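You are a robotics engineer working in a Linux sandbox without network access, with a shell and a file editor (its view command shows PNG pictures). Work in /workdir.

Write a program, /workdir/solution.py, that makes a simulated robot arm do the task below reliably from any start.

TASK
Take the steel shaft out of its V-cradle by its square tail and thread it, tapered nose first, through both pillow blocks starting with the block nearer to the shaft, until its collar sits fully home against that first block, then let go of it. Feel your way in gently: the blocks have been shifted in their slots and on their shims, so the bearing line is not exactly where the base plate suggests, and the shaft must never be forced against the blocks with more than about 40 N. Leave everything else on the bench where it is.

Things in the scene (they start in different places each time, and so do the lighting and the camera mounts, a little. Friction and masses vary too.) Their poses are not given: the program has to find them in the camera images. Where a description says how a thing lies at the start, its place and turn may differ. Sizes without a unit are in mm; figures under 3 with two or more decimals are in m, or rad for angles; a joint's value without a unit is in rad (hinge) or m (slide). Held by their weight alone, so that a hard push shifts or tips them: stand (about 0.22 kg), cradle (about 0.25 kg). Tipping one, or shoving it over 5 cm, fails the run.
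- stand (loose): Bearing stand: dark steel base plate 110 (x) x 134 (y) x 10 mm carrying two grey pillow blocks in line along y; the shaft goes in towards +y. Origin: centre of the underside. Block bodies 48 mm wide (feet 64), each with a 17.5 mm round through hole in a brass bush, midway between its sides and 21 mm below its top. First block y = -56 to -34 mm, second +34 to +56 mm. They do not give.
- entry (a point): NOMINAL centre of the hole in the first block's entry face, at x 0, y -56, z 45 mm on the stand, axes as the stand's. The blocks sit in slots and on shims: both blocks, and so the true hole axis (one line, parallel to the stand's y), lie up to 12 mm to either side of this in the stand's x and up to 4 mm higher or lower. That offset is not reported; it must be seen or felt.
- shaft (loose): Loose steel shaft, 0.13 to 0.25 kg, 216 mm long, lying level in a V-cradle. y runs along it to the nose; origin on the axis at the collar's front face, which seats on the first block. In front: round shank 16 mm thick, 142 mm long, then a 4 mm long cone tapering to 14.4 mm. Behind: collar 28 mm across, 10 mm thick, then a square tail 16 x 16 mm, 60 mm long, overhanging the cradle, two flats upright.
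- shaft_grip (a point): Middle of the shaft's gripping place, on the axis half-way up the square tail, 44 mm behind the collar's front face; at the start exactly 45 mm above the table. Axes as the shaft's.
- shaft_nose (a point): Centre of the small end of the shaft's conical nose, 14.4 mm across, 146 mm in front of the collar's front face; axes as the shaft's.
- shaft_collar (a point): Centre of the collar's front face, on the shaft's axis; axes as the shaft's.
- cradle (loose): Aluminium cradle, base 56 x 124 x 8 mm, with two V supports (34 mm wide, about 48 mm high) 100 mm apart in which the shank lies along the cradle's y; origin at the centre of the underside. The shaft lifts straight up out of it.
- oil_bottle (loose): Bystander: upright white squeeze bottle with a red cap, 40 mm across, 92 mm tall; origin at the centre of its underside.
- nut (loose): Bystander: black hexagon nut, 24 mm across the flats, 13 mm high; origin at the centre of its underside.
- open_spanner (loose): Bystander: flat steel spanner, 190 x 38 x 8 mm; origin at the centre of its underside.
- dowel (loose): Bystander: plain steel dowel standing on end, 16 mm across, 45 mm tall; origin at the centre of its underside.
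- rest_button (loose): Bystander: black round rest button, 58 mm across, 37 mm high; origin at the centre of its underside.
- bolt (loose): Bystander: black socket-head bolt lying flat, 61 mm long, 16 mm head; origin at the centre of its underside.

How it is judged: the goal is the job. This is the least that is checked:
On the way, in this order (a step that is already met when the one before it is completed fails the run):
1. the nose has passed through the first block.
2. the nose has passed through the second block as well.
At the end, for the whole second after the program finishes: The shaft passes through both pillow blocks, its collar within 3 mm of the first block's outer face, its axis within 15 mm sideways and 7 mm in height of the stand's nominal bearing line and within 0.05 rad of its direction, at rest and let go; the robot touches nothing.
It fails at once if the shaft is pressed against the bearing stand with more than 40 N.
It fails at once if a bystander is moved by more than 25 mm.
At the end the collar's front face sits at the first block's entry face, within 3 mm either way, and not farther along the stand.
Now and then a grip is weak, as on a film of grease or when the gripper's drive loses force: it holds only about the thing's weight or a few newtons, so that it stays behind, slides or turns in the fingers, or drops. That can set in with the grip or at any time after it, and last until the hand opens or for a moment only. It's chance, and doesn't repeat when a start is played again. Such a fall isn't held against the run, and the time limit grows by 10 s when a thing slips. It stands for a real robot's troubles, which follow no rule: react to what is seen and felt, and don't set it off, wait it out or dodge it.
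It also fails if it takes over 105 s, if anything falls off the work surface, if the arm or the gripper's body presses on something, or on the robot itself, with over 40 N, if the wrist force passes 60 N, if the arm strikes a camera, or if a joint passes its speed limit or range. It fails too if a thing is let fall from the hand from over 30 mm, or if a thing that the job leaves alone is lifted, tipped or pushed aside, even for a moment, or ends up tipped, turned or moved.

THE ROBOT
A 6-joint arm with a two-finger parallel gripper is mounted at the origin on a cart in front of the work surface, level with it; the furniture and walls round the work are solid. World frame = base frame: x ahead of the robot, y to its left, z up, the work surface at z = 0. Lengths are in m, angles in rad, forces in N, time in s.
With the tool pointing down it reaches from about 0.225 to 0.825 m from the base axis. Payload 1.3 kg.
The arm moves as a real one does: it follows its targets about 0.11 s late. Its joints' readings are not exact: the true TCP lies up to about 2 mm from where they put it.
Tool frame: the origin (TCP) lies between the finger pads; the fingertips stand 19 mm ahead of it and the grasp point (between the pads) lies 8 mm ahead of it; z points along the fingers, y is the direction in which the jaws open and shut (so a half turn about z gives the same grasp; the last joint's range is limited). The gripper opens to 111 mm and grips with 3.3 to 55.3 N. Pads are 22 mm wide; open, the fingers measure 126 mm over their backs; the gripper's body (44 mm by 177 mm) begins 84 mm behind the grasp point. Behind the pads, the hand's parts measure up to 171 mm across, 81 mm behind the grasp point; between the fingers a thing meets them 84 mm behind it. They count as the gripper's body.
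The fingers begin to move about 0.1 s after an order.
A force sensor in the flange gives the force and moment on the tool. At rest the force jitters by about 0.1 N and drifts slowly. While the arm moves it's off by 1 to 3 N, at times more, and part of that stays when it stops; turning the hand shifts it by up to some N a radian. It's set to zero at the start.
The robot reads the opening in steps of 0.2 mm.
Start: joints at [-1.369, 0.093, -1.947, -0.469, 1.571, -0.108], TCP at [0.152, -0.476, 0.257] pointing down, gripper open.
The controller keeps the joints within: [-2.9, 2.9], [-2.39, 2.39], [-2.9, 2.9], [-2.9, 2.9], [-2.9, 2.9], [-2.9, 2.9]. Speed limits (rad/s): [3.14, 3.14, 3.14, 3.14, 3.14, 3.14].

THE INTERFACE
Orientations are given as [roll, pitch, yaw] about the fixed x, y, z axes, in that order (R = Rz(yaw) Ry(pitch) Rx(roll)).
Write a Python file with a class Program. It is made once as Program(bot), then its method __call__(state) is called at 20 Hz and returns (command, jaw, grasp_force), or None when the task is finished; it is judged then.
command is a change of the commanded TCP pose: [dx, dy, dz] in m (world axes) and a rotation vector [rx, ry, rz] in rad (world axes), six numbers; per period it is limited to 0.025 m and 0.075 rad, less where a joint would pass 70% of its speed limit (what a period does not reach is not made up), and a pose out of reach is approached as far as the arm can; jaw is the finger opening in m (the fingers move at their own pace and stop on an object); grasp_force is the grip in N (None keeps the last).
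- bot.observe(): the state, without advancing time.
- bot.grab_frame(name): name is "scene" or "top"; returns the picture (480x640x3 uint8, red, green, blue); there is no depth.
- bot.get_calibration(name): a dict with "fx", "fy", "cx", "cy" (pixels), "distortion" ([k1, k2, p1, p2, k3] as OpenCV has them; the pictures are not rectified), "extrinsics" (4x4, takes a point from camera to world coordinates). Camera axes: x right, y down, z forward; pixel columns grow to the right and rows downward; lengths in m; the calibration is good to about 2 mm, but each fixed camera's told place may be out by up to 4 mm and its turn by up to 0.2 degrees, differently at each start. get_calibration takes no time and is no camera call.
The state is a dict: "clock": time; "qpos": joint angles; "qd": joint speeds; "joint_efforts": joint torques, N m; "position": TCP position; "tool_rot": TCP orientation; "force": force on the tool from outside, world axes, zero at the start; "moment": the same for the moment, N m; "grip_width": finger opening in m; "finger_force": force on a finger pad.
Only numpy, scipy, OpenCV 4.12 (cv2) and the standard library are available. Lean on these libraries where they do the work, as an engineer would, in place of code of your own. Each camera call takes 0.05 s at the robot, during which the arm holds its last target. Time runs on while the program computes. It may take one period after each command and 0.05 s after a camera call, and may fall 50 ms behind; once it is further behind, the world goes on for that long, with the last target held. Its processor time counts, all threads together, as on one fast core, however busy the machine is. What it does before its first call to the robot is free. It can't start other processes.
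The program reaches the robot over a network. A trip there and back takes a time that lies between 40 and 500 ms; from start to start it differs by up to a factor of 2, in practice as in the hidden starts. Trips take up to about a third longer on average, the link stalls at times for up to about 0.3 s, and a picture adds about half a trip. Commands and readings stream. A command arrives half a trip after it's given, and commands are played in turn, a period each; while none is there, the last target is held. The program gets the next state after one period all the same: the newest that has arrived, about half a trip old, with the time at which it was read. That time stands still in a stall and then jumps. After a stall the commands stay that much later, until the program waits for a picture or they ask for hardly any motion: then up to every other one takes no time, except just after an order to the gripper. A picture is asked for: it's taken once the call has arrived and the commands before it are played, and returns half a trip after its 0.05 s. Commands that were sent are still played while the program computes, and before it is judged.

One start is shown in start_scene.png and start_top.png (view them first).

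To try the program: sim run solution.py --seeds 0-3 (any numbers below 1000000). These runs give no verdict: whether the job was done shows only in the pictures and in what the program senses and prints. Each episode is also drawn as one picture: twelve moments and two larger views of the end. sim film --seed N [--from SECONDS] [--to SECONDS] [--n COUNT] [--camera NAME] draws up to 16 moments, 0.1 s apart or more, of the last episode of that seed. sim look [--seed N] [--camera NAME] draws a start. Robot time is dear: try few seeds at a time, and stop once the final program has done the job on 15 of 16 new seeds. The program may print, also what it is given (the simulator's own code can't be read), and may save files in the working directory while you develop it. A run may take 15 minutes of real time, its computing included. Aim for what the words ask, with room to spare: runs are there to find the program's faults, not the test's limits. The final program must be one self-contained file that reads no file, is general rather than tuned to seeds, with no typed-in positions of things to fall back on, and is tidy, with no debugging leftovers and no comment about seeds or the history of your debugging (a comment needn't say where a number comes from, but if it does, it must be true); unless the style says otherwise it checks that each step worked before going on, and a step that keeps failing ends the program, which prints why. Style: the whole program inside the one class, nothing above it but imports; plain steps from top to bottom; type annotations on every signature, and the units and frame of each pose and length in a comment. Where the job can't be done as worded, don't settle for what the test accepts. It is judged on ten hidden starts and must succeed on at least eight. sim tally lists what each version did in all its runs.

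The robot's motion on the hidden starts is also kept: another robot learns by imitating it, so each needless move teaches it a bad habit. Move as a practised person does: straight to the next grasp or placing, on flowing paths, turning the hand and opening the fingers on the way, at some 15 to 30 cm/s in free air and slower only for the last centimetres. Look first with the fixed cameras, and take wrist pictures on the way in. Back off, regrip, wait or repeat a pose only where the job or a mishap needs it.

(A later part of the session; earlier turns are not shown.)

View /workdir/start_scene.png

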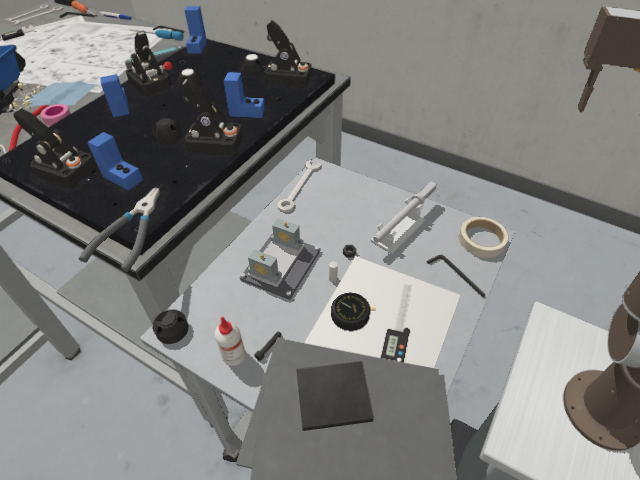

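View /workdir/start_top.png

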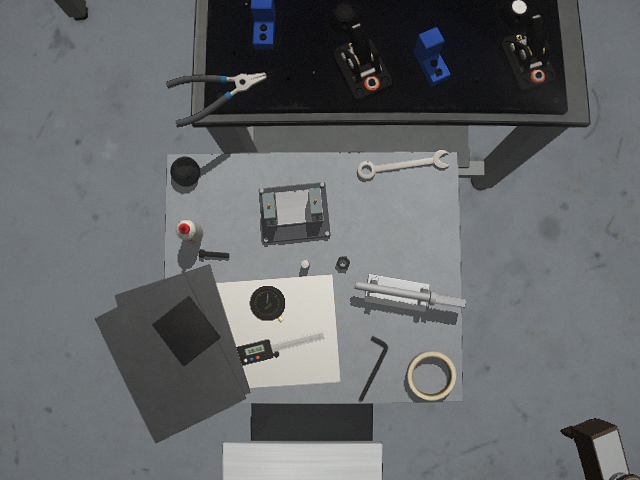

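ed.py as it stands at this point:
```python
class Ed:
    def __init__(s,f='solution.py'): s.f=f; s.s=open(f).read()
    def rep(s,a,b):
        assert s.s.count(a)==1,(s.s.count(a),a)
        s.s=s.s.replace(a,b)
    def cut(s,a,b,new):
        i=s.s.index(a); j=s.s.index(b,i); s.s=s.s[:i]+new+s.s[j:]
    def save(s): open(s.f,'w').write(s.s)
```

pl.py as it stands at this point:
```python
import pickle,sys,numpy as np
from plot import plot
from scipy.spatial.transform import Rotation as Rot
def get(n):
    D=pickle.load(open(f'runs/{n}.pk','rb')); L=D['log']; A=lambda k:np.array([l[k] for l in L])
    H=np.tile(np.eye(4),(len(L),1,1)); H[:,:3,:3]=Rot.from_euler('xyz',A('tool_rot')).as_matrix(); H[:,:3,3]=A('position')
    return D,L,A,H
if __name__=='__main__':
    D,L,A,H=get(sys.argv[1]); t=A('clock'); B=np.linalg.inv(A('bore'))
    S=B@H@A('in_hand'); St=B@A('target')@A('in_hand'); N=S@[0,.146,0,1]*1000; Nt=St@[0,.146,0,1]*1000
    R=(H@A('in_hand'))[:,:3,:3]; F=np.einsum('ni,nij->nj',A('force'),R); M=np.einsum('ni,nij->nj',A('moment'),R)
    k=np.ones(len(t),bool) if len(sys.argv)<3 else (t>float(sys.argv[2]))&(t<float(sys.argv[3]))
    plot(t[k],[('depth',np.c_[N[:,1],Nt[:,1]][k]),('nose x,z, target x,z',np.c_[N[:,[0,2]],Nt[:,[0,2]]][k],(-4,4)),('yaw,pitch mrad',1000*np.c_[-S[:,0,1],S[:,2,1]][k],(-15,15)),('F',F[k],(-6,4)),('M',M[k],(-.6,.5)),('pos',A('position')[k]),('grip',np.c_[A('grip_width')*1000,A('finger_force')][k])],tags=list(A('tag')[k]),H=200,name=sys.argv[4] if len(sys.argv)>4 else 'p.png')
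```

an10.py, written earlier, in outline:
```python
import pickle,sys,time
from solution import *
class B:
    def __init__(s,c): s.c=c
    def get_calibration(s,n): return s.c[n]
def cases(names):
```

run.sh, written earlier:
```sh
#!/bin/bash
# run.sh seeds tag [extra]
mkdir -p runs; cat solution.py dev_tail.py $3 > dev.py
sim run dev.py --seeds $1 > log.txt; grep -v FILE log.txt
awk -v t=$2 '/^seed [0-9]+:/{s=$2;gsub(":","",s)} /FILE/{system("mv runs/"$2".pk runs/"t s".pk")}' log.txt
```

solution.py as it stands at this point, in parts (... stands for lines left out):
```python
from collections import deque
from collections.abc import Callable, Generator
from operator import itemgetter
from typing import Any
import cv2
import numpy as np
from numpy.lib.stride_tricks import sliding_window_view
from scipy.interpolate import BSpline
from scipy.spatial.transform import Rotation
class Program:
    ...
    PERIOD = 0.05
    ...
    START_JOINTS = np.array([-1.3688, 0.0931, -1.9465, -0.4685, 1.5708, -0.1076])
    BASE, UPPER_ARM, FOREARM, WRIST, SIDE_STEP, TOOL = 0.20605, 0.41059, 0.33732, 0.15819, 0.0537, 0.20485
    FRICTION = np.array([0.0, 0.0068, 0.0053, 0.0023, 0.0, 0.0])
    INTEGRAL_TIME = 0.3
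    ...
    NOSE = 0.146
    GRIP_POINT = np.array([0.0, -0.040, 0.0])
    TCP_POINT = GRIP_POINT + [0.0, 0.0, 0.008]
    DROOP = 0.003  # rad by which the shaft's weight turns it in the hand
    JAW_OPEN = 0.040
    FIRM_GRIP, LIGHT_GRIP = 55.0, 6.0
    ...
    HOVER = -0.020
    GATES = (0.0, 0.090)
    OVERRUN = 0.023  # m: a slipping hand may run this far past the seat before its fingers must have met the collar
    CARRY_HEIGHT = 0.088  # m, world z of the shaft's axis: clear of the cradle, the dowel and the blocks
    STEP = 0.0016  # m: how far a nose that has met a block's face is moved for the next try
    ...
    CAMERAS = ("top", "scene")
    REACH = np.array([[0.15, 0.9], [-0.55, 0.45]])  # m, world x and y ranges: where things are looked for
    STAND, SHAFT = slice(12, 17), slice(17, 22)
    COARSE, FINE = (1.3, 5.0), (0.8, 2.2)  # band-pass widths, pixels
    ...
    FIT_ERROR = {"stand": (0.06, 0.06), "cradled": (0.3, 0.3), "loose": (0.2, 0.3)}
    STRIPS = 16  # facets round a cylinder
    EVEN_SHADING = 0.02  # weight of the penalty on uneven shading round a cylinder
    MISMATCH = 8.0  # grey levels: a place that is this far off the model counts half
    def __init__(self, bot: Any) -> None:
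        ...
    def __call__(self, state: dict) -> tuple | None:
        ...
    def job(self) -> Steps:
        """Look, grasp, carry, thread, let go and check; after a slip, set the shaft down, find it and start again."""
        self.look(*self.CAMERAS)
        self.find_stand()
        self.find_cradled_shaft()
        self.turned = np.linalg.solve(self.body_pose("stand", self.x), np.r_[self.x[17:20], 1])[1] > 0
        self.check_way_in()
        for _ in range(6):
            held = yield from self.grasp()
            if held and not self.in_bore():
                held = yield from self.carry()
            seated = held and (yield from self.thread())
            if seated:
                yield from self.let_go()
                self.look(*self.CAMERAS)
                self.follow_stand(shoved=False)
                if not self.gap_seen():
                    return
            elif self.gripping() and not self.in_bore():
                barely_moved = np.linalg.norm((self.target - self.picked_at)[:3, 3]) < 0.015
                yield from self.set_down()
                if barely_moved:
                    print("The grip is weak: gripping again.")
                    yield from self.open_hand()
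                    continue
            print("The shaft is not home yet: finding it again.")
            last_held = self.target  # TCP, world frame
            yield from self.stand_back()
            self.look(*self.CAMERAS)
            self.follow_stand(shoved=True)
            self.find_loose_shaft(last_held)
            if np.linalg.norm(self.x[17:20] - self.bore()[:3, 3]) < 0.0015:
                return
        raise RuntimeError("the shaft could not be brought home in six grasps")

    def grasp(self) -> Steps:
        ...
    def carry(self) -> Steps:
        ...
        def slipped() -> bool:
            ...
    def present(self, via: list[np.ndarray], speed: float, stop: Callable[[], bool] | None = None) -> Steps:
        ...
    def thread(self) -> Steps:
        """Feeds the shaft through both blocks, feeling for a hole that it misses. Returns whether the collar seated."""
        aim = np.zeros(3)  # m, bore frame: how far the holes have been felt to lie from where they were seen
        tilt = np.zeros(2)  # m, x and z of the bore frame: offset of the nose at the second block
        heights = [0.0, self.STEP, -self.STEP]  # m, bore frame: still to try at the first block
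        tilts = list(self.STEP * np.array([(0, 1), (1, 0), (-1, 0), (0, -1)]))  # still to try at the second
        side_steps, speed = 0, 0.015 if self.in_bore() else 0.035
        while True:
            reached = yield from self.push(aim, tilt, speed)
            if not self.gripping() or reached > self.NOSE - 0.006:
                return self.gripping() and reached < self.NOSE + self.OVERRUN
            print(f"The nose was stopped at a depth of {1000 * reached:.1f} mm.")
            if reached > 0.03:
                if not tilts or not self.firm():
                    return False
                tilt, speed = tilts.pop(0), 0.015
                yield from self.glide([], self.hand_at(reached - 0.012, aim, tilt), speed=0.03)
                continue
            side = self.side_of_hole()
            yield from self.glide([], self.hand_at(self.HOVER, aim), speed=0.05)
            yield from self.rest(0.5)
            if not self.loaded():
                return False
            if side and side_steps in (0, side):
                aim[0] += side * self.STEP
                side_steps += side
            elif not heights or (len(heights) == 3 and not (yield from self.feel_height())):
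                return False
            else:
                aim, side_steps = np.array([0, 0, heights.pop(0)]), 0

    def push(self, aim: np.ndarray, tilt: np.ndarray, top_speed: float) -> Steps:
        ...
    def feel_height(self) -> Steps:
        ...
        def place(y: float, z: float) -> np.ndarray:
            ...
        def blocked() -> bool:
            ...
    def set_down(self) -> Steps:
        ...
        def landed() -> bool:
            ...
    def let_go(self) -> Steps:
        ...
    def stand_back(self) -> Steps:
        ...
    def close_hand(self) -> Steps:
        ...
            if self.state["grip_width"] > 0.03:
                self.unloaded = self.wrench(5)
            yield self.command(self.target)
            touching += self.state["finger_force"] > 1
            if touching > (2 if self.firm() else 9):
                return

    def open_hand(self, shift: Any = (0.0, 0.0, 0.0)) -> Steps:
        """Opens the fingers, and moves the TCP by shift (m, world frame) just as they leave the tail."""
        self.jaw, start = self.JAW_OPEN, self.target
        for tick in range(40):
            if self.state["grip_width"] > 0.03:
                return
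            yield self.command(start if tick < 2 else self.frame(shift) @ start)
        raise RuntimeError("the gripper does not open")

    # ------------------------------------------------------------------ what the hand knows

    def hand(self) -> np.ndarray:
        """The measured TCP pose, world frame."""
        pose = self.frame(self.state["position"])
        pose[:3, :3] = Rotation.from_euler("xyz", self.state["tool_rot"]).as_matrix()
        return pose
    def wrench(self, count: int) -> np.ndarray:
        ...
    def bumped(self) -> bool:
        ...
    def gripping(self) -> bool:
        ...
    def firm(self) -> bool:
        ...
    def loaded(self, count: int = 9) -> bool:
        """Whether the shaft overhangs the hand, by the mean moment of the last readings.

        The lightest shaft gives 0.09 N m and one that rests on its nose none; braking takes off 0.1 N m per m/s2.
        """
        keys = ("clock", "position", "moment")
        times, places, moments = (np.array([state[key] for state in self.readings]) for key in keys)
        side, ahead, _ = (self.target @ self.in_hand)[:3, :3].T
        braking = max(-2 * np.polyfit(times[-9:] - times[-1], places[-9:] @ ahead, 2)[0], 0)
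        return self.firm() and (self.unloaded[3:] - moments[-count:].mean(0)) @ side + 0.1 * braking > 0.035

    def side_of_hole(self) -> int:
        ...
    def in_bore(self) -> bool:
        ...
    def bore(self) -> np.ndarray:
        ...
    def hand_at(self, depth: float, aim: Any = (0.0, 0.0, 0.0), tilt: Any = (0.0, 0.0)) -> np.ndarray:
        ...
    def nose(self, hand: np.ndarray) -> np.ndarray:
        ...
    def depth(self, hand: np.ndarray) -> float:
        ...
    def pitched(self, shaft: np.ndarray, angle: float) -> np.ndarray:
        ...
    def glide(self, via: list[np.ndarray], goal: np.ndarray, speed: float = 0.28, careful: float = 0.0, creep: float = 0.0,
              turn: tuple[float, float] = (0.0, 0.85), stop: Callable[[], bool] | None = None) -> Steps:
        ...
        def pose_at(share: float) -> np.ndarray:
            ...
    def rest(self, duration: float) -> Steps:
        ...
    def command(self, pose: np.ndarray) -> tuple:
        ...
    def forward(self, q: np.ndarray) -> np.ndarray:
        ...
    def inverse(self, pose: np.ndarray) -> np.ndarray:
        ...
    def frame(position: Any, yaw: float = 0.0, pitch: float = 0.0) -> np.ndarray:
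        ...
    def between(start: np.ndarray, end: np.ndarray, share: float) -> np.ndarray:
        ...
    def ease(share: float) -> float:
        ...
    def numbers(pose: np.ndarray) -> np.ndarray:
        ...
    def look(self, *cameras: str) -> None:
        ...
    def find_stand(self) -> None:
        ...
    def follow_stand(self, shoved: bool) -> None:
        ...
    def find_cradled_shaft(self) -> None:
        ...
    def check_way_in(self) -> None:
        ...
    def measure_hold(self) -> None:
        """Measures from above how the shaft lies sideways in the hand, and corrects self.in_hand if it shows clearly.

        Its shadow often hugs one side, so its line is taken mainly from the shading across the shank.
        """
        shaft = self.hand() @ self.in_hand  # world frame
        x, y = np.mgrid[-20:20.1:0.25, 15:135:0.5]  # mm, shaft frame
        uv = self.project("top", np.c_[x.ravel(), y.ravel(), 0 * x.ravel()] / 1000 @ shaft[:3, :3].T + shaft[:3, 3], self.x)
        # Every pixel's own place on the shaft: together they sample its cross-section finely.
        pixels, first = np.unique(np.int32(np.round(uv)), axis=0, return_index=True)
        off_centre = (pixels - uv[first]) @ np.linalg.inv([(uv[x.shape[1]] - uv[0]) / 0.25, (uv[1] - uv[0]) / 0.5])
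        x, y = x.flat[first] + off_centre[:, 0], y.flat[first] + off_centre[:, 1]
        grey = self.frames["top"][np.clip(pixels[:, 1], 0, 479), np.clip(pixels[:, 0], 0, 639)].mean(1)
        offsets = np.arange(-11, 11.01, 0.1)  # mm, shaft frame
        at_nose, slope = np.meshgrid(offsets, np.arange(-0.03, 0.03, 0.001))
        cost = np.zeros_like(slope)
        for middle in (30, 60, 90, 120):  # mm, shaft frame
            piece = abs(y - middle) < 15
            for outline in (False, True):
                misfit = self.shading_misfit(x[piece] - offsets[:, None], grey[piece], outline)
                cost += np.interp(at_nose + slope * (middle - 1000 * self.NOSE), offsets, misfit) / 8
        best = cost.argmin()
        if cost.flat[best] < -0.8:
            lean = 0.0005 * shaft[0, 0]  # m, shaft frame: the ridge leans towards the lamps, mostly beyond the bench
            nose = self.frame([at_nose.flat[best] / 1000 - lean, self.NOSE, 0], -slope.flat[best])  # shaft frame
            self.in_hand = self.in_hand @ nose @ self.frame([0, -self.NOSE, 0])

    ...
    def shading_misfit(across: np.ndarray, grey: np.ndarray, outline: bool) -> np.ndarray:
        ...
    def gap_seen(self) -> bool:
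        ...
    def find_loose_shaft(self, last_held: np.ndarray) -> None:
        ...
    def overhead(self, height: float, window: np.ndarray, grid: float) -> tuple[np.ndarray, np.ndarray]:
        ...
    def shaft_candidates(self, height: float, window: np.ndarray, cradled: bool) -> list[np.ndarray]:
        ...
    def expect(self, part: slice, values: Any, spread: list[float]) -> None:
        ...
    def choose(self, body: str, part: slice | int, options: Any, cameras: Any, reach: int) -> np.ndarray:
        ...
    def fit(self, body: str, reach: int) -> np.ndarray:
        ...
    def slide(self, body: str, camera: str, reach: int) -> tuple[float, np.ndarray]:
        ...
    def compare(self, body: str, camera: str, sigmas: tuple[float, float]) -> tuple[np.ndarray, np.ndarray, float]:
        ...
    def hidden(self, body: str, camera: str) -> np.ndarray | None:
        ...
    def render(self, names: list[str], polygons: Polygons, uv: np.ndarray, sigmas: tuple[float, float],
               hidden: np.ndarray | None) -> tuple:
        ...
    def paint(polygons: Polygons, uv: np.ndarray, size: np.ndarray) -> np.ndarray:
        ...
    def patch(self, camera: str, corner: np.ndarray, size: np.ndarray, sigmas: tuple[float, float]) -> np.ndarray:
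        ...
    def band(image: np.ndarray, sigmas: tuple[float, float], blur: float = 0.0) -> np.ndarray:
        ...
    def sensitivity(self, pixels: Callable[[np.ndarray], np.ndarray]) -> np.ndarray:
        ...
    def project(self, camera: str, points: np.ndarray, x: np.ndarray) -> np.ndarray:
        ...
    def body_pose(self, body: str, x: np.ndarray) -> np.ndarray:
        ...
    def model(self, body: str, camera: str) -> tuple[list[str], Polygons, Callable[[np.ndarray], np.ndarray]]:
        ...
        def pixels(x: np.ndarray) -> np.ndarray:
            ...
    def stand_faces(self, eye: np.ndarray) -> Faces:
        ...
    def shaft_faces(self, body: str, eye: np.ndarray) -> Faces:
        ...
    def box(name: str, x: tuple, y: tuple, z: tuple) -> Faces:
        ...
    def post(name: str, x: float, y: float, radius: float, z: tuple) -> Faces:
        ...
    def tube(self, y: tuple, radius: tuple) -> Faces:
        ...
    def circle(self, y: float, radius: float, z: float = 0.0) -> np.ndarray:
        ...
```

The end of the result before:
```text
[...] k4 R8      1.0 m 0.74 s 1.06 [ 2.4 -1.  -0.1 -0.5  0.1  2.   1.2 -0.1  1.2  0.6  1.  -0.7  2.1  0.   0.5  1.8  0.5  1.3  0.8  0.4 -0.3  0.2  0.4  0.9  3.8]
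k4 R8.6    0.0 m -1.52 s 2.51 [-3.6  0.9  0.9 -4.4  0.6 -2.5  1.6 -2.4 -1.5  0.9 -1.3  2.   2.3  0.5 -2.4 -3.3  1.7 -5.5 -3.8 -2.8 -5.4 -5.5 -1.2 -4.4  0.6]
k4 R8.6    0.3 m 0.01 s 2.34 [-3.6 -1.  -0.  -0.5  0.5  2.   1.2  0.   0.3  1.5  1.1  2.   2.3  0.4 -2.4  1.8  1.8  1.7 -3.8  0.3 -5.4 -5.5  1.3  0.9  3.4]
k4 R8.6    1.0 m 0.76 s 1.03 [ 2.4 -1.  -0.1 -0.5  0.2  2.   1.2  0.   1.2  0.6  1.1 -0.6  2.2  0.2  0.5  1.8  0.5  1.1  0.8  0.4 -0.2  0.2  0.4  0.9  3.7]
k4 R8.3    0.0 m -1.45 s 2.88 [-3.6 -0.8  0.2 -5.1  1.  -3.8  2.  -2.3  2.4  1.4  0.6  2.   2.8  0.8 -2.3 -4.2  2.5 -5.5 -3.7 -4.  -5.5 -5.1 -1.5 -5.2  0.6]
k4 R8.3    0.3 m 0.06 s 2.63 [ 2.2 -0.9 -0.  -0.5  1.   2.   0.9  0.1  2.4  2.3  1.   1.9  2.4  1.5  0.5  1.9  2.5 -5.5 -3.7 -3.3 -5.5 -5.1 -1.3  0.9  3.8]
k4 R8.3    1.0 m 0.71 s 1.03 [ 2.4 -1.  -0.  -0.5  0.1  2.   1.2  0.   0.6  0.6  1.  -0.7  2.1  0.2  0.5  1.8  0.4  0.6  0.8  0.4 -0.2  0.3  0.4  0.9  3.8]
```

```bash
cd /workdir && export OMP_NUM_THREADS=1 OPENBLAS_NUM_THREADS=1 && python3 - <<'E'
from ed import Ed
e=Ed()
e.rep('if side and side_steps in (0, side):','if side and 0 <= side * side_steps < 3:')
e.rep('lean = 0.0005 *','lean = 0.0006 *')
e.cut('    def open_hand','    # ------------------------------------------------------------------ what the hand knows','''    def open_hand(self, shift: Any = (0.0, 0.0, 0.0)) -> Steps:
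        """Opens the fingers, moving the TCP's target by shift (m, world frame) as it does so."""
        self.jaw, goal = self.JAW_OPEN, self.frame(shift) @ self.target
        for _ in range(40):
            if self.state["grip_width"] > 0.03:
                return
            yield self.command(goal)
        raise RuntimeError("the gripper does not open")

''')
e.rep('''                if not self.gap_seen():
                    return
''','''                if not self.gap_seen():
                    print("The shaft is home.")
                    return
''')
e.rep('''< 0.0015:
                return
''','''< 0.0015:
                print("The shaft is home after all.")
                return
''')
e.save()
E
./run.sh 27,28 i | grep -v drawn; cat > an35.py <<'E'
from pl import *
import cv2
ims=[]
for n in sys.argv[1:]:
    D,L,A,H=get(n); t=A('clock'); Bi=np.linalg.inv(D['log'][-1]['bore']); P=A('position'); q=(np.c_[P,np.ones(len(P))]@Bi.T)[:,:3]*1000; qt=(Bi@A('target'))[:,:3,3]*1000
    u=np.r_[True,np.diff(t)>.01]; v=np.linalg.norm(np.gradient(P[u],t[u],axis=0),axis=1)*100
    plot(t[u],[('speed cm/s',v),('TCP in bore frame',q[u])],tags=list(A('tag')[u]),W=1200,H=220,name='t.png'); a=cv2.imread('t.png')
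    k=t>t[A('tag')=='let_go'][0]-1.2
    plot(t[k],[('y meas, target',np.c_[q[k,1],qt[k,1]],(-70,-25)),('F',A('force')[k]@Bi[:3,:3].T)],tags=list(A('tag')[k]),W=600,H=220,name='t.png'); ims.append(np.hstack([a,cv2.imread('t.png')]))
cv2.imwrite('p.png',np.vstack(ims))
E
python3 an35.py i27 i28
```

View /workdir/p.png

```text
seed 27: ran (26.17 s, 1.3 s of it while the program computed)
  peaks (forces smoothed over 0.04 s; joint_speed as a share of its limit): {'wrist_N': 5.12, 'joint_speed': 0.35}
  printed:
    4.9 grasp -> True
    5.1 present -> False
    5.1 carry -> False
    5.5 set_down -> None
    The grip is weak: gripping again.
    6.9 grasp -> True
       held [1.3]
    11.1 present -> True
    11.1 carry -> True
    21.8 push -> 145.26
    21.8 thread -> True
    23.8 let_go -> None
       gap False [0.54 0.51 0.47 0.44 0.42 0.4  0.39 0.38]
    The shaft is home.
seed 28: ran (22.76 s, 1.12 s of it while the program computed)
  peaks (forces smoothed over 0.04 s; joint_speed as a share of its limit): {'wrist_N': 5.55, 'joint_speed': 0.35}
  printed:
    4.7 grasp -> True
       held [0.91]
    8.3 present -> True
    8.3 carry -> True
    18.6 push -> 144.19
    18.6 thread -> True
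    20.7 let_go -> None
       gap False [0.77 0.72 0.68 0.62 0.58 0.55 0.54 0.53]
    The shaft is home.
2 run
```

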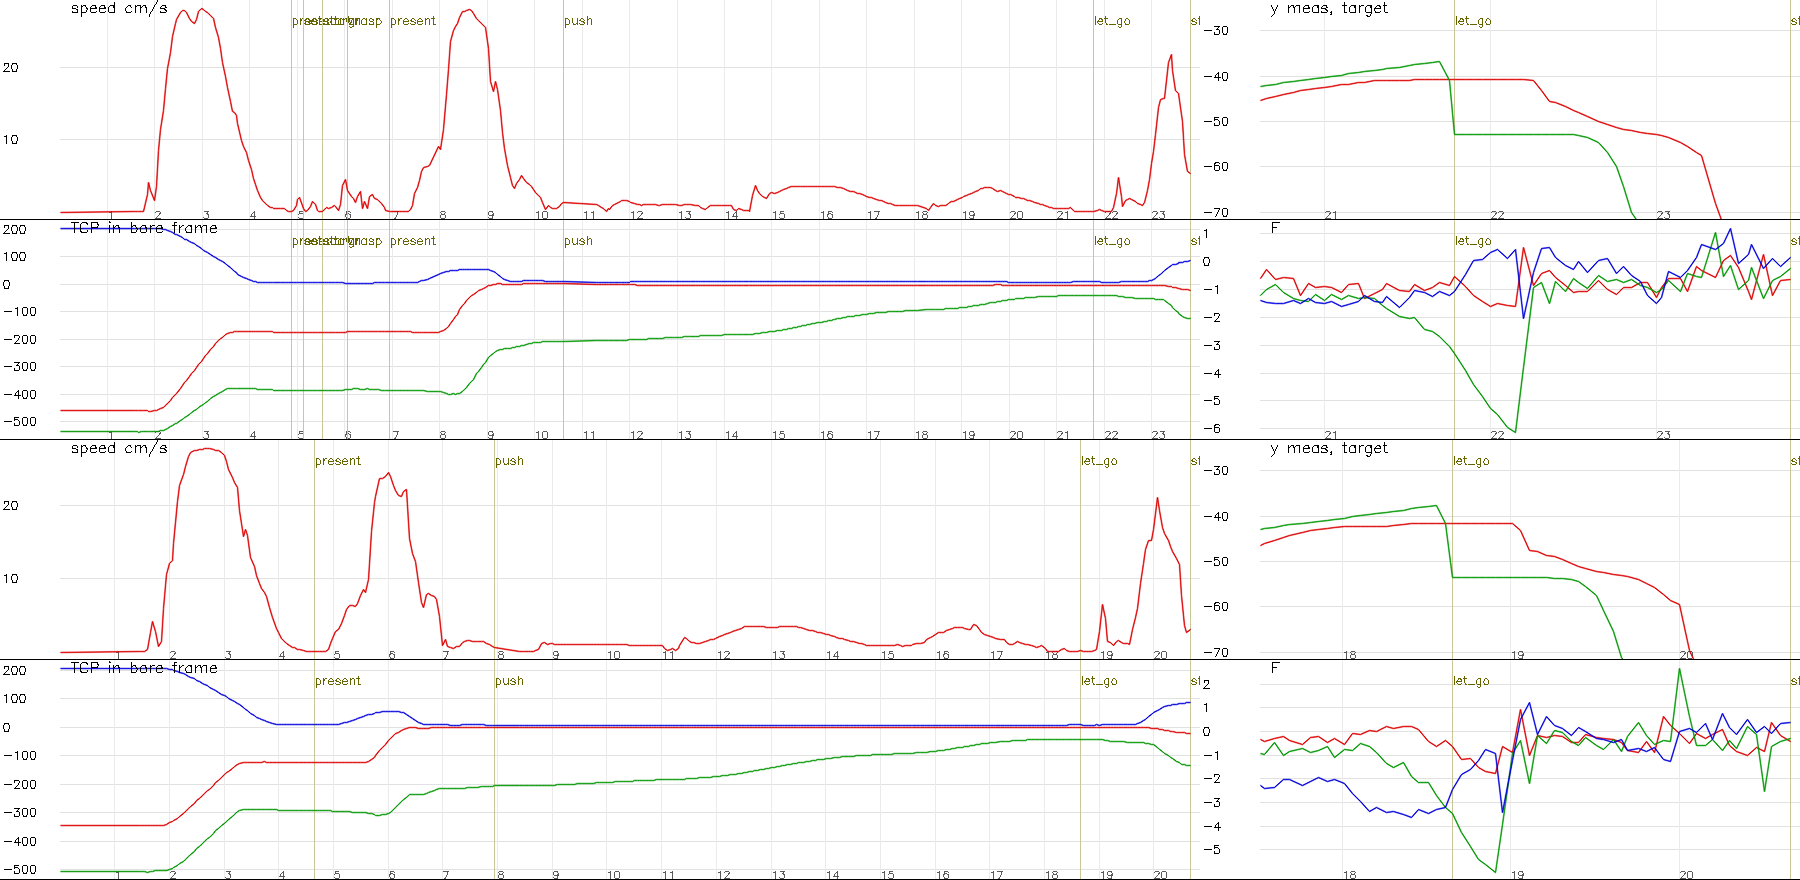

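```bash
cd /workdir && export OMP_NUM_THREADS=1 OPENBLAS_NUM_THREADS=1 && python3 - <<'E'
from pl import *
from an10 import B,Program
for n in ('i27','i28'):
    D,L,A,H=get(n); t=A('clock'); Bi=np.linalg.inv(L[-1]['bore']); y=(np.c_[A('position'),np.ones(len(t))]@Bi.T)[:,1]*1000; ff=A('finger_force'); i=np.where(ff>1)[0][-1]
    for j in range(i-4,i+4): print('  %.2f y %.2f Fy %.1f finger %.1f w %.1f'%(t[j],y[j],(A('force')[j]@Bi[:3,:3].T)[1],ff[j],A('grip_width')[j]*1000))
    print()
D,L,A,H=get('i27'); k=(A('clock')>4.6)&(A('clock')<5.7); print(A('finger_force')[k].round(0))
for n in ('i27','i28','d13','d16','d17','h24','h25'):
    D=get(n)[0]; p=Program(B(D['cal'])); c=D['pics'][-1]; p.x,p.frames=c['x'].copy(),c['frames']; p.follow_stand(False)
    g=np.arange(-4,5,.5); s=p.choose('loose',p.SHAFT,[p.numbers(p.bore()@p.frame([0,-v/1000,0])) for v in g],p.CAMERAS,0); print(n,'gap',g[s.argmax()])
E
```

```text
  22.00 y -40.78 Fy -5.3 finger 54.7 w 15.8
  22.04 y -40.76 Fy -5.5 finger 54.7 w 15.8
  22.10 y -40.72 Fy -6.0 finger 54.7 w 15.8
  22.15 y -40.73 Fy -6.1 finger 54.7 w 15.8
  22.20 y -40.79 Fy -3.8 finger 54.6 w 15.8
  22.26 y -40.97 Fy -0.9 finger 0.0 w 17.6
  22.31 y -43.20 Fy -0.8 finger 0.0 w 23.2
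  22.36 y -45.71 Fy -1.5 finger 0.0 w 30.5

  18.76 y -41.58 Fy -4.9 finger 55.0 w 15.8
  18.81 y -41.57 Fy -5.4 finger 55.0 w 15.8
  18.85 y -41.55 Fy -5.6 finger 55.0 w 15.8
  18.91 y -41.55 Fy -5.9 finger 55.0 w 15.8
  18.95 y -41.58 Fy -3.9 finger 55.0 w 15.8
  19.01 y -41.62 Fy -0.9 finger 0.0 w 16.8
  19.06 y -43.28 Fy -0.4 finger 0.0 w 22.2
  19.11 y -47.66 Fy -2.2 finger 0.0 w 29.1

[ 0.  0. 55. 55. 55. 55. 10.  6.  5.  4.  4.  4.  4.  4.  4.  4.  6.  6.  6.  6.  6.]
i27 gap -1.5
i28 gap -1.0
d13 gap -0.5
d16 gap -1.0
d17 gap -1.0
h24 gap -1.5
h25 gap -1.0
```

```bash
cd /workdir && md5sum solution.py && sim run solution.py --seeds 200-203 && sim run solution.py --seeds 204-207
```

```text
35071934b168082d3a205584cc38d520  solution.py
seed 200: ran (22.79 s, 0.69 s of it while the program computed)
  peaks (forces smoothed over 0.04 s; joint_speed as a share of its limit): {'wrist_N': 4.72, 'joint_speed': 0.37}
  printed:
    The shaft is home.
seed 201: ran (46.58 s, 2.74 s of it while the program computed)
  peaks (forces smoothed over 0.04 s; joint_speed as a share of its limit): {'wrist_N': 5.25, 'joint_speed': 0.28}
  printed:
    The shaft is not home yet: finding it again.
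    The shaft is not home yet: finding it again.
    The shaft is home.
seed 202: ran (23.63 s, 1.28 s of it while the program computed)
  peaks (forces smoothed over 0.04 s; joint_speed as a share of its limit): {'wrist_N': 5.58, 'joint_speed': 0.28}
  printed:
    The shaft is home.
seed 203: ran (23.72 s, 1.86 s of it while the program computed)
  peaks (forces smoothed over 0.04 s; joint_speed as a share of its limit): {'wrist_N': 5.07, 'joint_speed': 0.33}
  printed:
    The shaft is home.
seed 200 drawn, picture: /workdir/pics/film_55_200.png
seed 201 drawn, picture: /workdir/pics/film_55_201.png
seed 202 drawn, picture: /workdir/pics/film_55_202.png
seed 203 drawn, picture: /workdir/pics/film_55_203.png
4 run
seed 204: ran (29.25 s, 1.38 s of it while the program computed)
  peaks (forces smoothed over 0.04 s; joint_speed as a share of its limit): {'wrist_N': 6.88, 'joint_speed': 0.43}
  printed:
    The nose was stopped at a depth of -0.4 mm.
    The shaft is home.
seed 205: ran (23.02 s, 0.84 s of it while the program computed)
  peaks (forces smoothed over 0.04 s; joint_speed as a share of its limit): {'wrist_N': 5.9, 'joint_speed': 0.4}
  printed:
    The shaft is home.
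seed 206: ran (23.03 s, 0.78 s of it while the program computed)
  peaks (forces smoothed over 0.04 s; joint_speed as a share of its limit): {'wrist_N': 6.05, 'joint_speed': 0.29}
  printed:
    The shaft is home.
seed 207: ran (23.14 s, 1.21 s of it while the program computed)
  peaks (forces smoothed over 0.04 s; joint_speed as a share of its limit): {'wrist_N': 4.44, 'joint_speed': 0.26}
  printed:
    The shaft is home.
seed 204 drawn, picture: /workdir/pics/film_59_204.png
seed 205 drawn, picture: /workdir/pics/film_59_205.png
seed 206 drawn, picture: /workdir/pics/film_59_206.png
seed 207 drawn, picture: /workdir/pics/film_59_207.png
4 run
```

View /workdir/pics/film_55_201.png

```bash
cd /workdir && sim film --seed 201 --from 4 --to 26 --n 16 --camera scene; sim tally | tail -4
```

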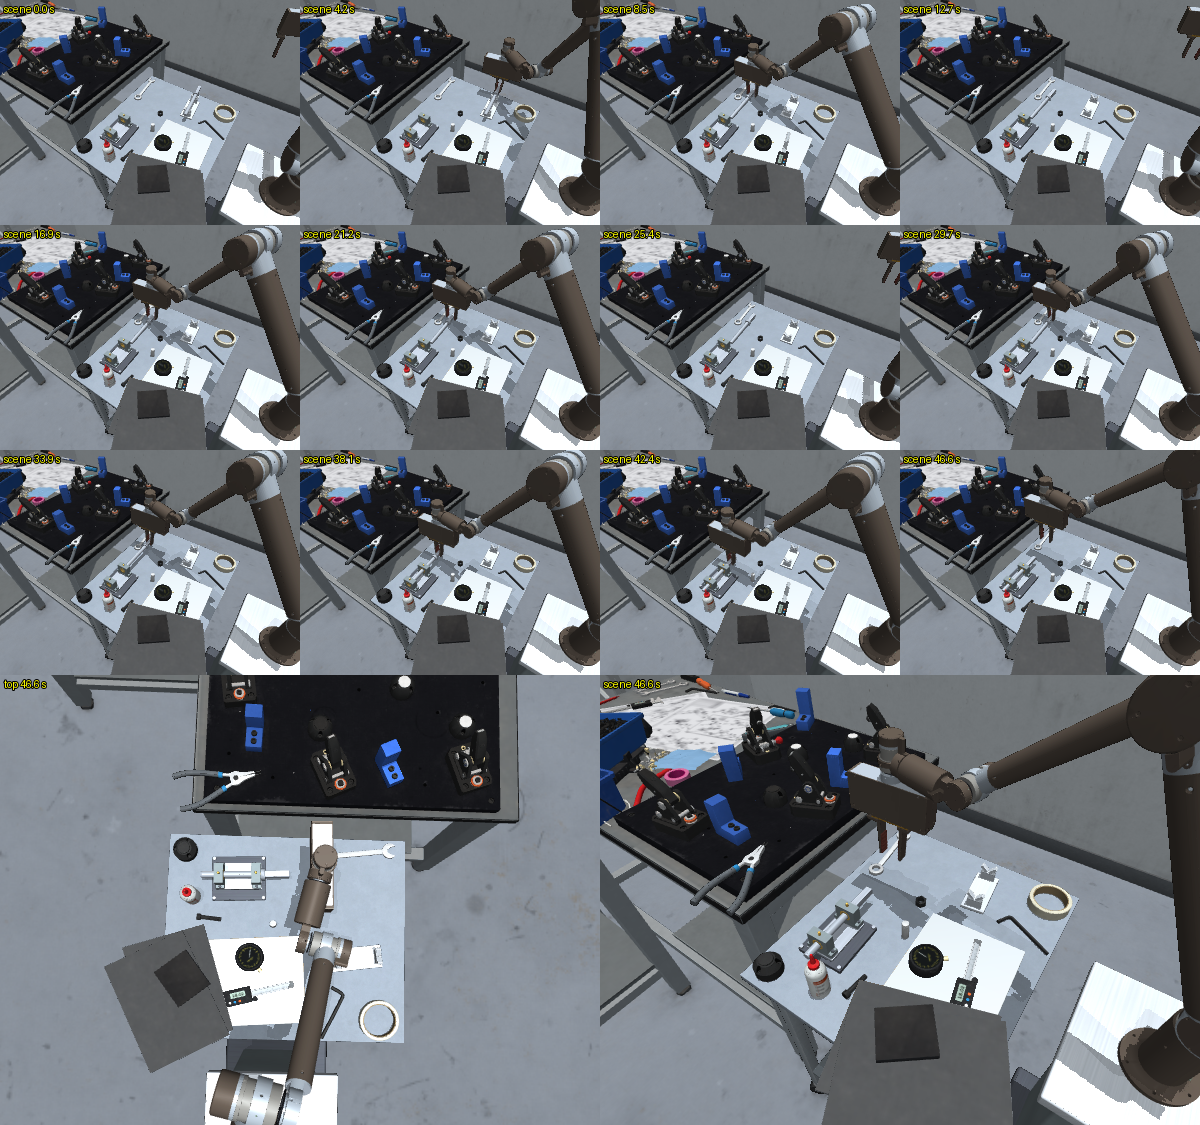

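```text
picture: /workdir/pics/part_0_201.png
version 10, dev.py: 4 runs, on seeds 23-26; peak wrist force 7 N, highest fall 0 mm, largest shift of a thing to be left alone 5 mm
version 11, dev.py: 2 runs, on seeds 24-25; peak wrist force 6 N, highest fall 0 mm, largest shift of a thing to be left alone 5 mm
version 12, dev.py: 2 runs, on seeds 27-28; peak wrist force 6 N, highest fall 0 mm, largest shift of a thing to be left alone 5 mm
version 13, solution.py as it stands: 8 runs, on seeds 200-207; peak wrist force 7 N, highest fall 0 mm, largest shift of a thing to be left alone 5 mm
```

View /workdir/pics/part_0_201.png

```bash
cd /workdir && export OMP_NUM_THREADS=1 OPENBLAS_NUM_THREADS=1 && ./run.sh 201 j | grep -v drawn; python3 pl.py j201 3.5 12 p.png
```

View /workdir/p.png

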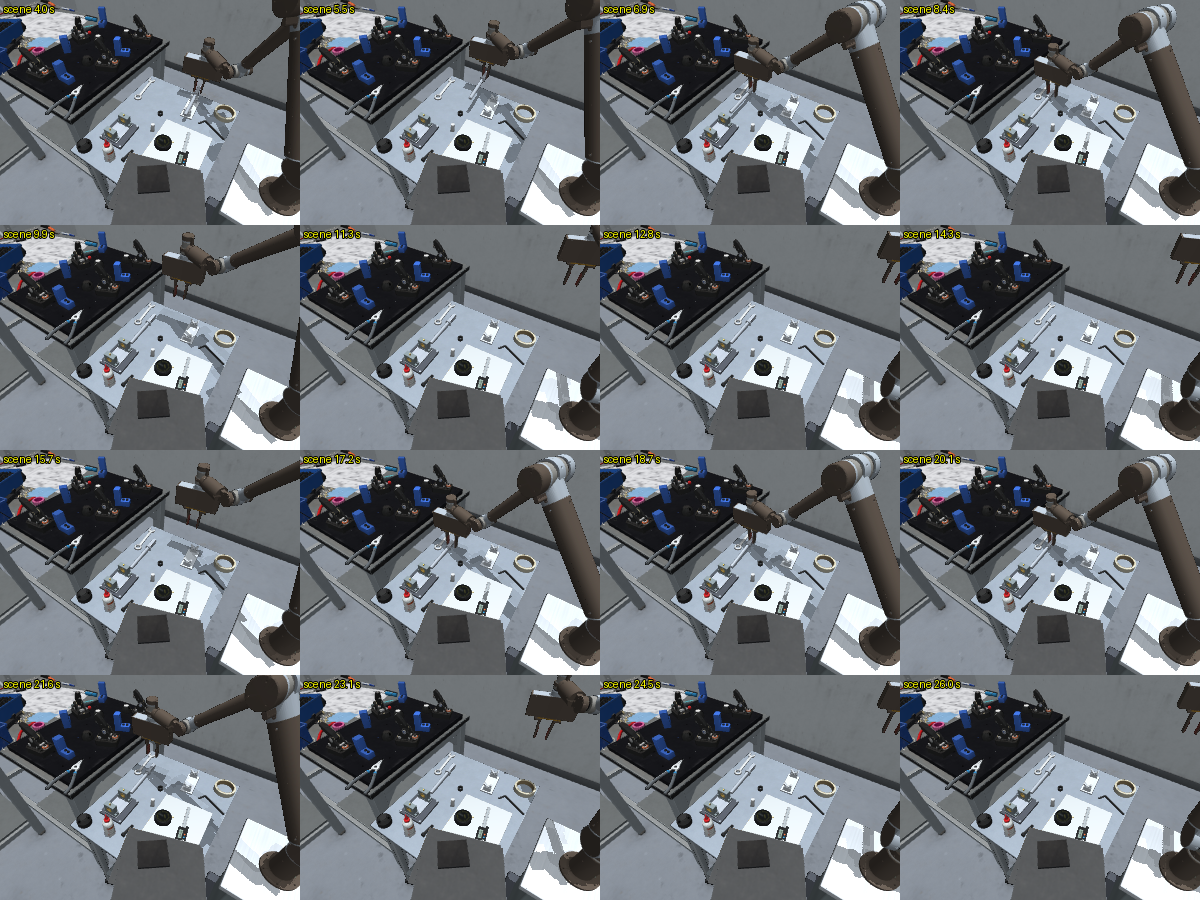

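```text
seed 201: ran (22.85 s, 1.19 s of it while the program computed)
  peaks (forces smoothed over 0.04 s; joint_speed as a share of its limit): {'wrist_N': 5.0, 'joint_speed': 0.39}
  printed:
    4.5 grasp -> True
       held [1.7]
    8.5 present -> True
    8.5 carry -> True
    18.8 push -> 144.28
    18.8 thread -> True
    20.7 let_go -> None
       gap False [0.77 0.75 0.71 0.67 0.64 0.6  0.58 0.56]
    The shaft is home.
1 run
```

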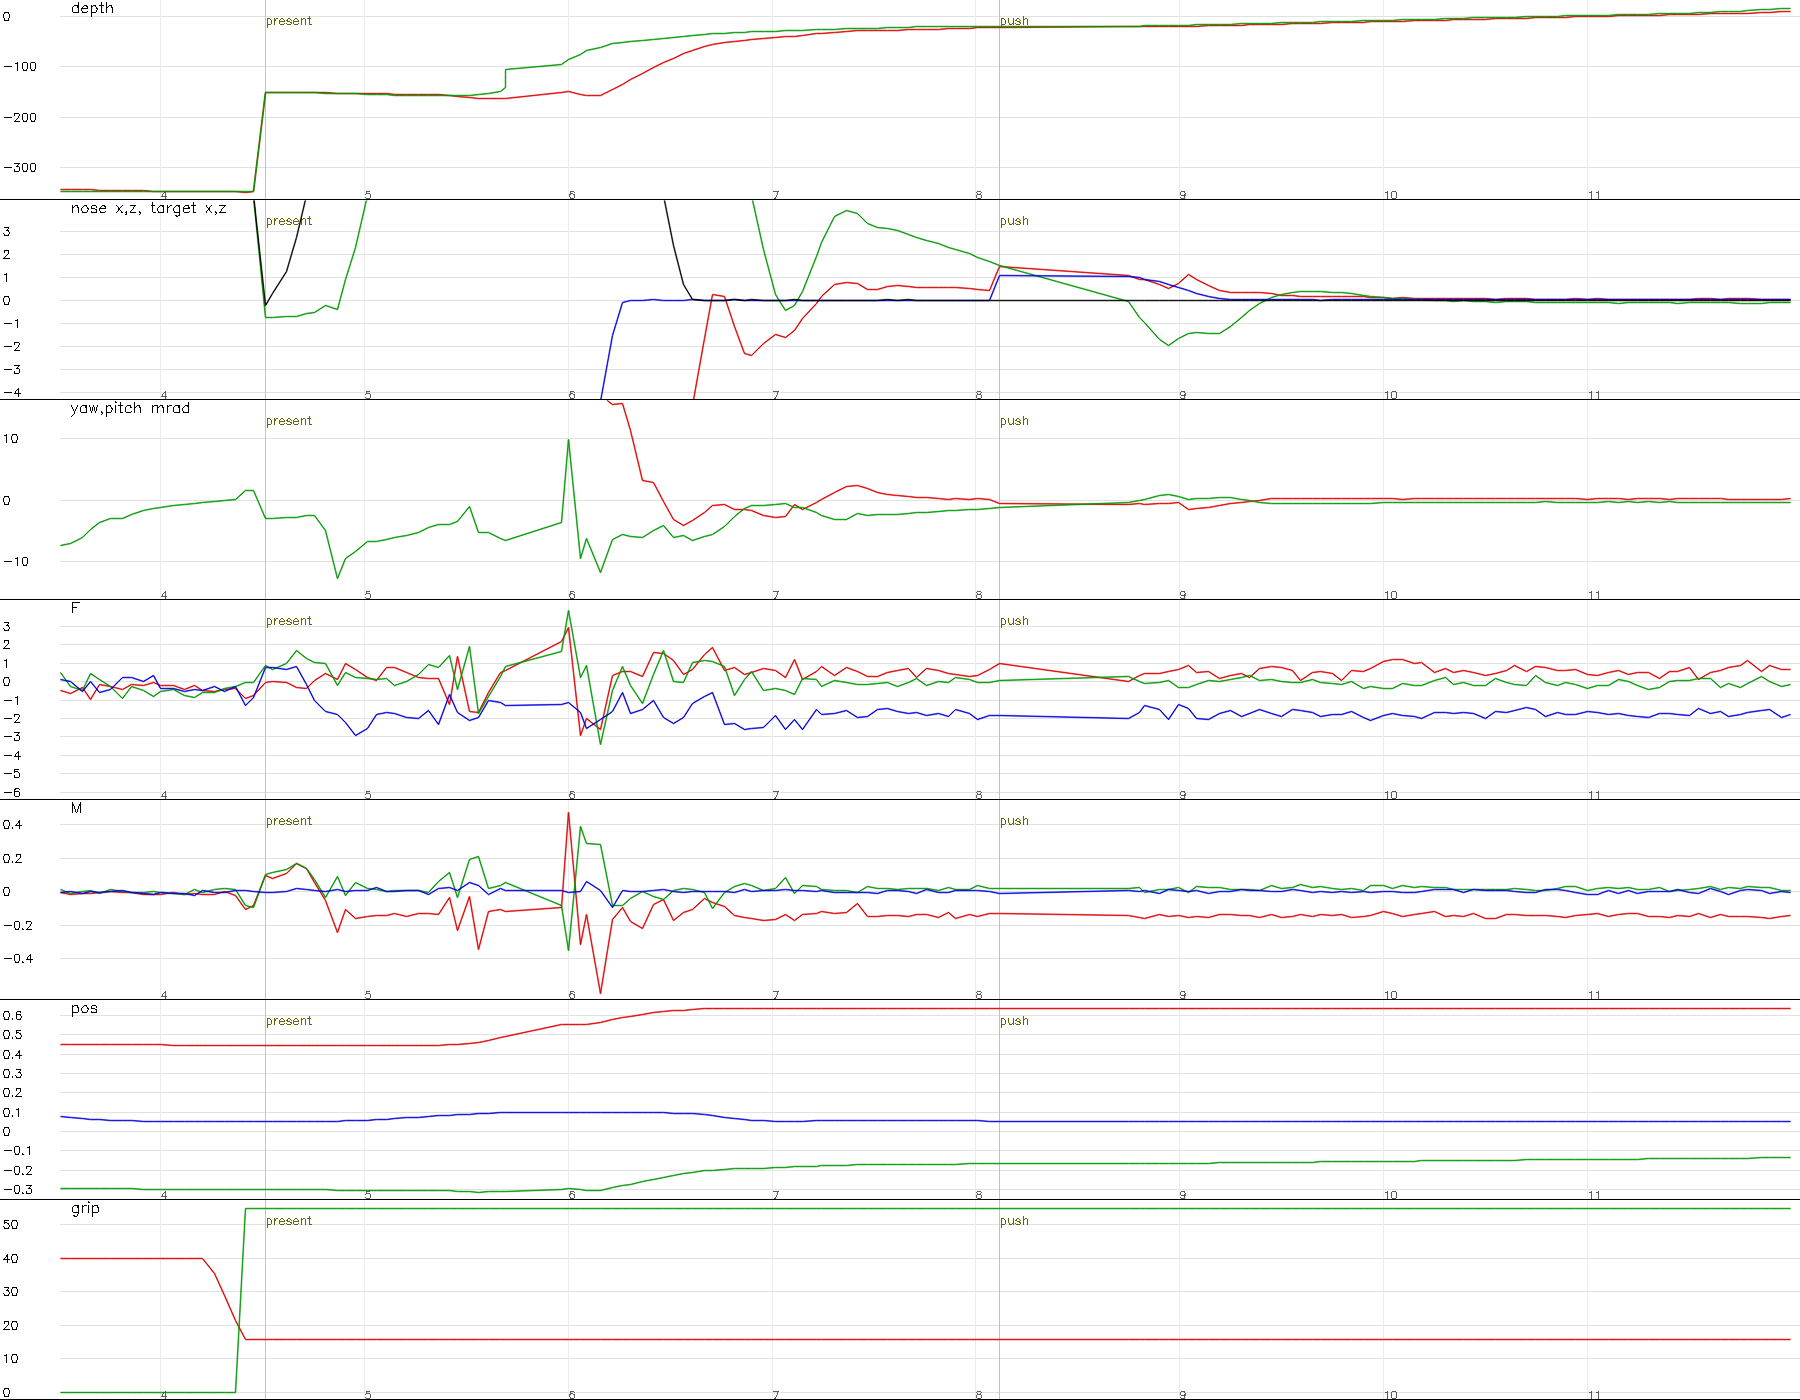

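```bash
cd /workdir && export OMP_NUM_THREADS=1 OPENBLAS_NUM_THREADS=1 && cat > an36.py <<'E'
from pl import *
import glob,os
for n in sorted(os.path.basename(f)[:-3] for f in glob.glob('runs/*.pk')):
    D,L,A,H=get(n); t=A('clock'); tag=A('tag'); P=A('position'); R=(A('target')@A('in_hand'))[:,:3,:3]; U=A('unloaded'); Mw=A('moment'); ff=A('finger_force')
    new=np.where(np.r_[True,np.diff(t)>0])[0]; k=tag=='present'; st=np.where(k&~np.r_[False,k[:-1]])[0]
    for s in st:
        e=s
        while e<len(t) and k[e]: e+=1
        al=[]; r=[]
        for a in range(s,min(e+1,len(t))):
            if al or P[a,2]>L[s-1]['target'][2,3]+.005: al=sorted(set(al+[t[a]]))
            if len(al)<3: continue
            w=new[new<=a][-9:]; c=min(len(al),9); m=(U[a,3:]-Mw[w][-c:])@R[a][:,0]
            b=.1*max(-2*np.polyfit(t[w]-t[a],P[w]@R[a][:,1],2)[0],0)
            r.append((m.mean()+b,np.maximum(m,-.02).mean()+b,t[a]-t[s],m[-1]))
        if not r: continue
        r=np.array(r); i=r[:,0].argmin(); stall=np.diff(t[s:e]).max()
        if r[i,0]<.075 or stall>.2: print(n,'%.1f'%t[s],'load %.2f min %.3f clipped %.3f at +%.1f s, stall %.2f, finger %.0f'%(np.median(r[:,3]),r[i,0],r[:,1].min(),r[i,2],stall,ff[s:e].min()),'ALARM' if tag[min(e,len(t)-1)]!='push' and tag[min(e,len(t)-1)]!='start' else '')
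E
python3 an36.py; python3 - <<'E'
import cv2,numpy as np
im=cv2.imread('pics/part_0_201.png'); c=[im[r*225+40:r*225+150,k*300+90:k*300+220] for r,k in((0,1),(0,2),(0,3),(1,2),(2,1),(2,2),(2,3),(3,2))]
c=[cv2.resize(x,None,fx=3.5,fy=3.5,interpolation=cv2.INTER_CUBIC) for x in c]; cv2.imwrite('m.png',np.vstack([np.hstack(c[:4]),np.hstack(c[4:])]))
E
```

View /workdir/m.png

```text
c10 4.5 load 0.13 min 0.111 clipped 0.111 at +2.3 s, stall 0.26, finger 55 
c12 4.6 load 0.12 min 0.061 clipped 0.097 at +1.8 s, stall 0.07, finger 55 
c15 4.7 load 0.09 min 0.075 clipped 0.075 at +3.4 s, stall 0.29, finger 55 
f18 4.8 load -0.01 min 0.009 clipped 0.011 at +1.0 s, stall 0.08, finger 3 ALARM
f19 4.9 load 0.14 min -0.014 clipped 0.037 at +1.9 s, stall 0.08, finger 3 ALARM
f20 4.3 load -0.07 min -0.074 clipped -0.017 at +0.7 s, stall 0.08, finger 55 ALARM
f22 4.4 load 0.10 min 0.083 clipped 0.083 at +1.1 s, stall 0.28, finger 55 
g23 6.5 load 0.17 min 0.149 clipped 0.149 at +2.4 s, stall 0.23, finger 55 
h24 17.0 load 0.11 min 0.070 clipped 0.091 at +1.9 s, stall 0.07, finger 55 
h25 4.1 load 0.11 min 0.099 clipped 0.099 at +1.5 s, stall 0.24, finger 55 
j201 4.5 load 0.14 min 0.070 clipped 0.123 at +1.5 s, stall 0.28, finger 55
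```

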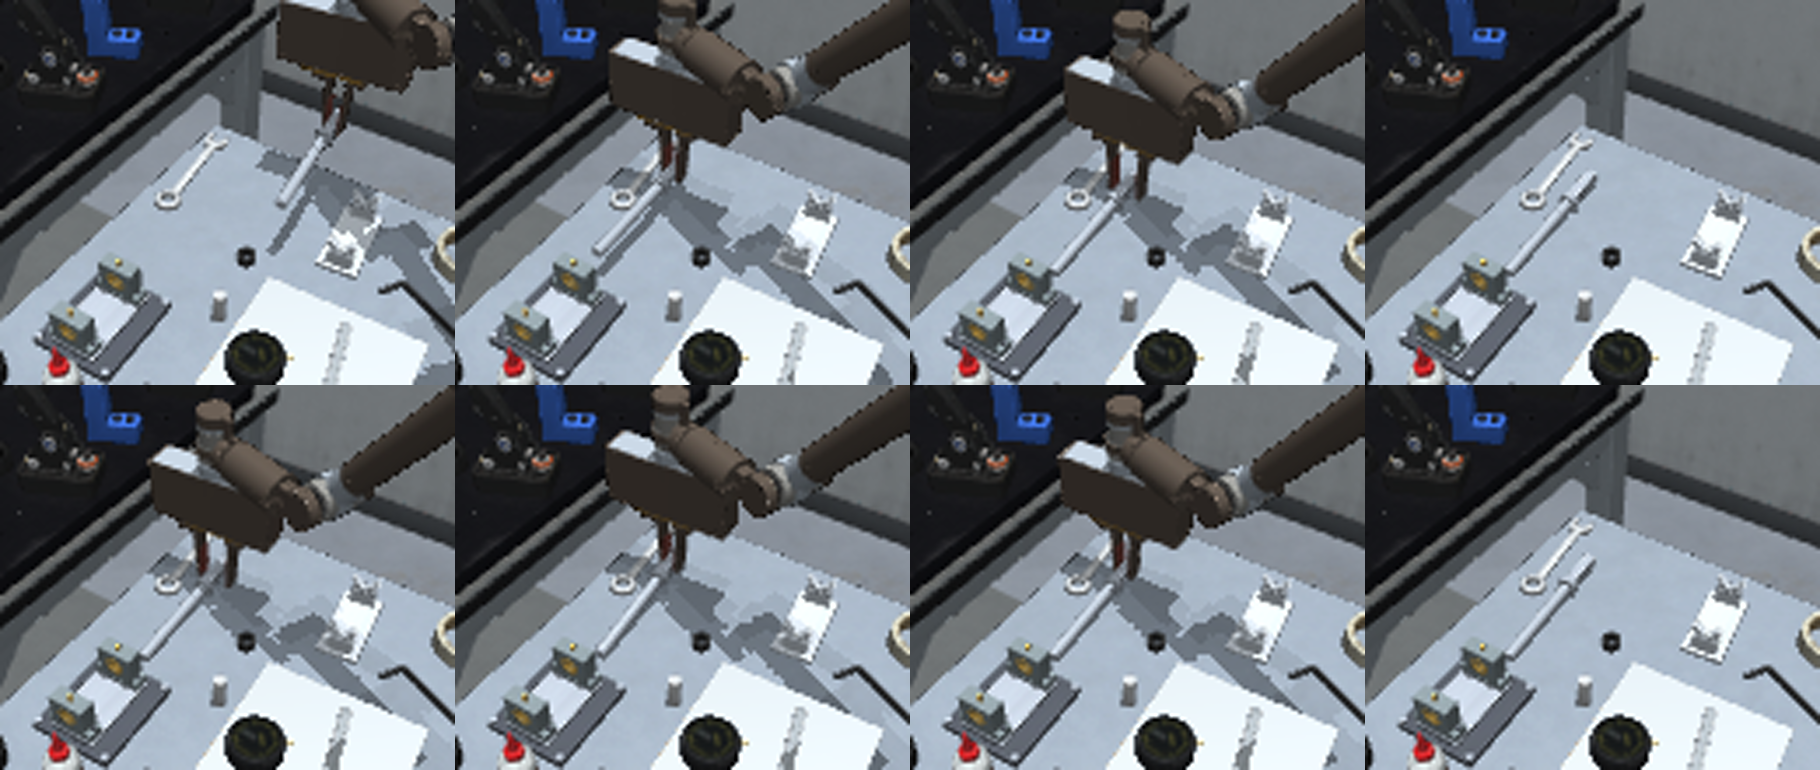

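```bash
cd /workdir && python3 - <<'E'
from ed import Ed
e=Ed()
e.rep('''        return self.firm() and (self.unloaded[3:] - moments[-count:].mean(0)) @ side + 0.1 * braking > 0.035
''','''        overhang = np.maximum((self.unloaded[3:] - moments[-count:]) @ side, -0.02)  # N m, with a jolt's spikes cut off
        return self.firm() and overhang.mean() + 0.1 * braking > 0.043
''')
e.rep('''                barely_moved = np''','''                print(f"The hold cannot be trusted (finger force {self.state['finger_force']:.0f} N): gripping anew.")
                barely_moved = np''')
e.rep('''                    print("The grip is weak: gripping again.")
''','')
e.save()
E
md5sum solution.py; sim run solution.py --seeds 208-211 | grep -v drawn; sim run solution.py --seeds 212-215 | grep -v drawn
```

```text
8249d1e32238b64130fd9f1d9ab77e99  solution.py
seed 208: ran (23.57 s, 0.92 s of it while the program computed)
  peaks (forces smoothed over 0.04 s; joint_speed as a share of its limit): {'wrist_N': 6.6, 'joint_speed': 0.24}
  printed:
    The shaft is home.
seed 209: ran (23.53 s, 1.07 s of it while the program computed)
  peaks (forces smoothed over 0.04 s; joint_speed as a share of its limit): {'wrist_N': 5.63, 'joint_speed': 0.4}
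  printed:
    The shaft is home.
seed 210: ran (21.52 s, 0.51 s of it while the program computed)
  peaks (forces smoothed over 0.04 s; joint_speed as a share of its limit): {'wrist_N': 3.63, 'joint_speed': 0.39}
  printed:
    The shaft is home.
seed 211: ran (23.69 s, 1.4 s of it while the program computed)
  peaks (forces smoothed over 0.04 s; joint_speed as a share of its limit): {'wrist_N': 5.74, 'joint_speed': 0.32}
  printed:
    The shaft is home.
4 run
seed 212: ran (23.64 s, 1.13 s of it while the program computed)
  peaks (forces smoothed over 0.04 s; joint_speed as a share of its limit): {'wrist_N': 6.22, 'joint_speed': 0.41}
  printed:
    The shaft is home.
seed 213: ran (23.81 s, 0.94 s of it while the program computed)
  peaks (forces smoothed over 0.04 s; joint_speed as a share of its limit): {'wrist_N': 5.98, 'joint_speed': 0.35}
  printed:
    The shaft is home.
seed 214: ran (22.93 s, 0.94 s of it while the program computed)
  peaks (forces smoothed over 0.04 s; joint_speed as a share of its limit): {'wrist_N': 6.52, 'joint_speed': 0.26}
  printed:
    The shaft is home.
seed 215: ran (62.38 s, 4.2 s of it while the program computed)
  peaks (forces smoothed over 0.04 s; joint_speed as a share of its limit): {'wrist_N': 7.0, 'joint_speed': 0.33}
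  printed:
    The hold cannot be trusted (finger force 55 N): gripping anew.
    The shaft is not home yet: finding it again.
    The nose was stopped at a depth of 1.4 mm.
    The nose was stopped at a depth of 1.4 mm.
    The hold cannot be trusted (finger force 55 N): gripping anew.
    The shaft is not home yet: finding it again.
    The shaft is home.
4 run
```

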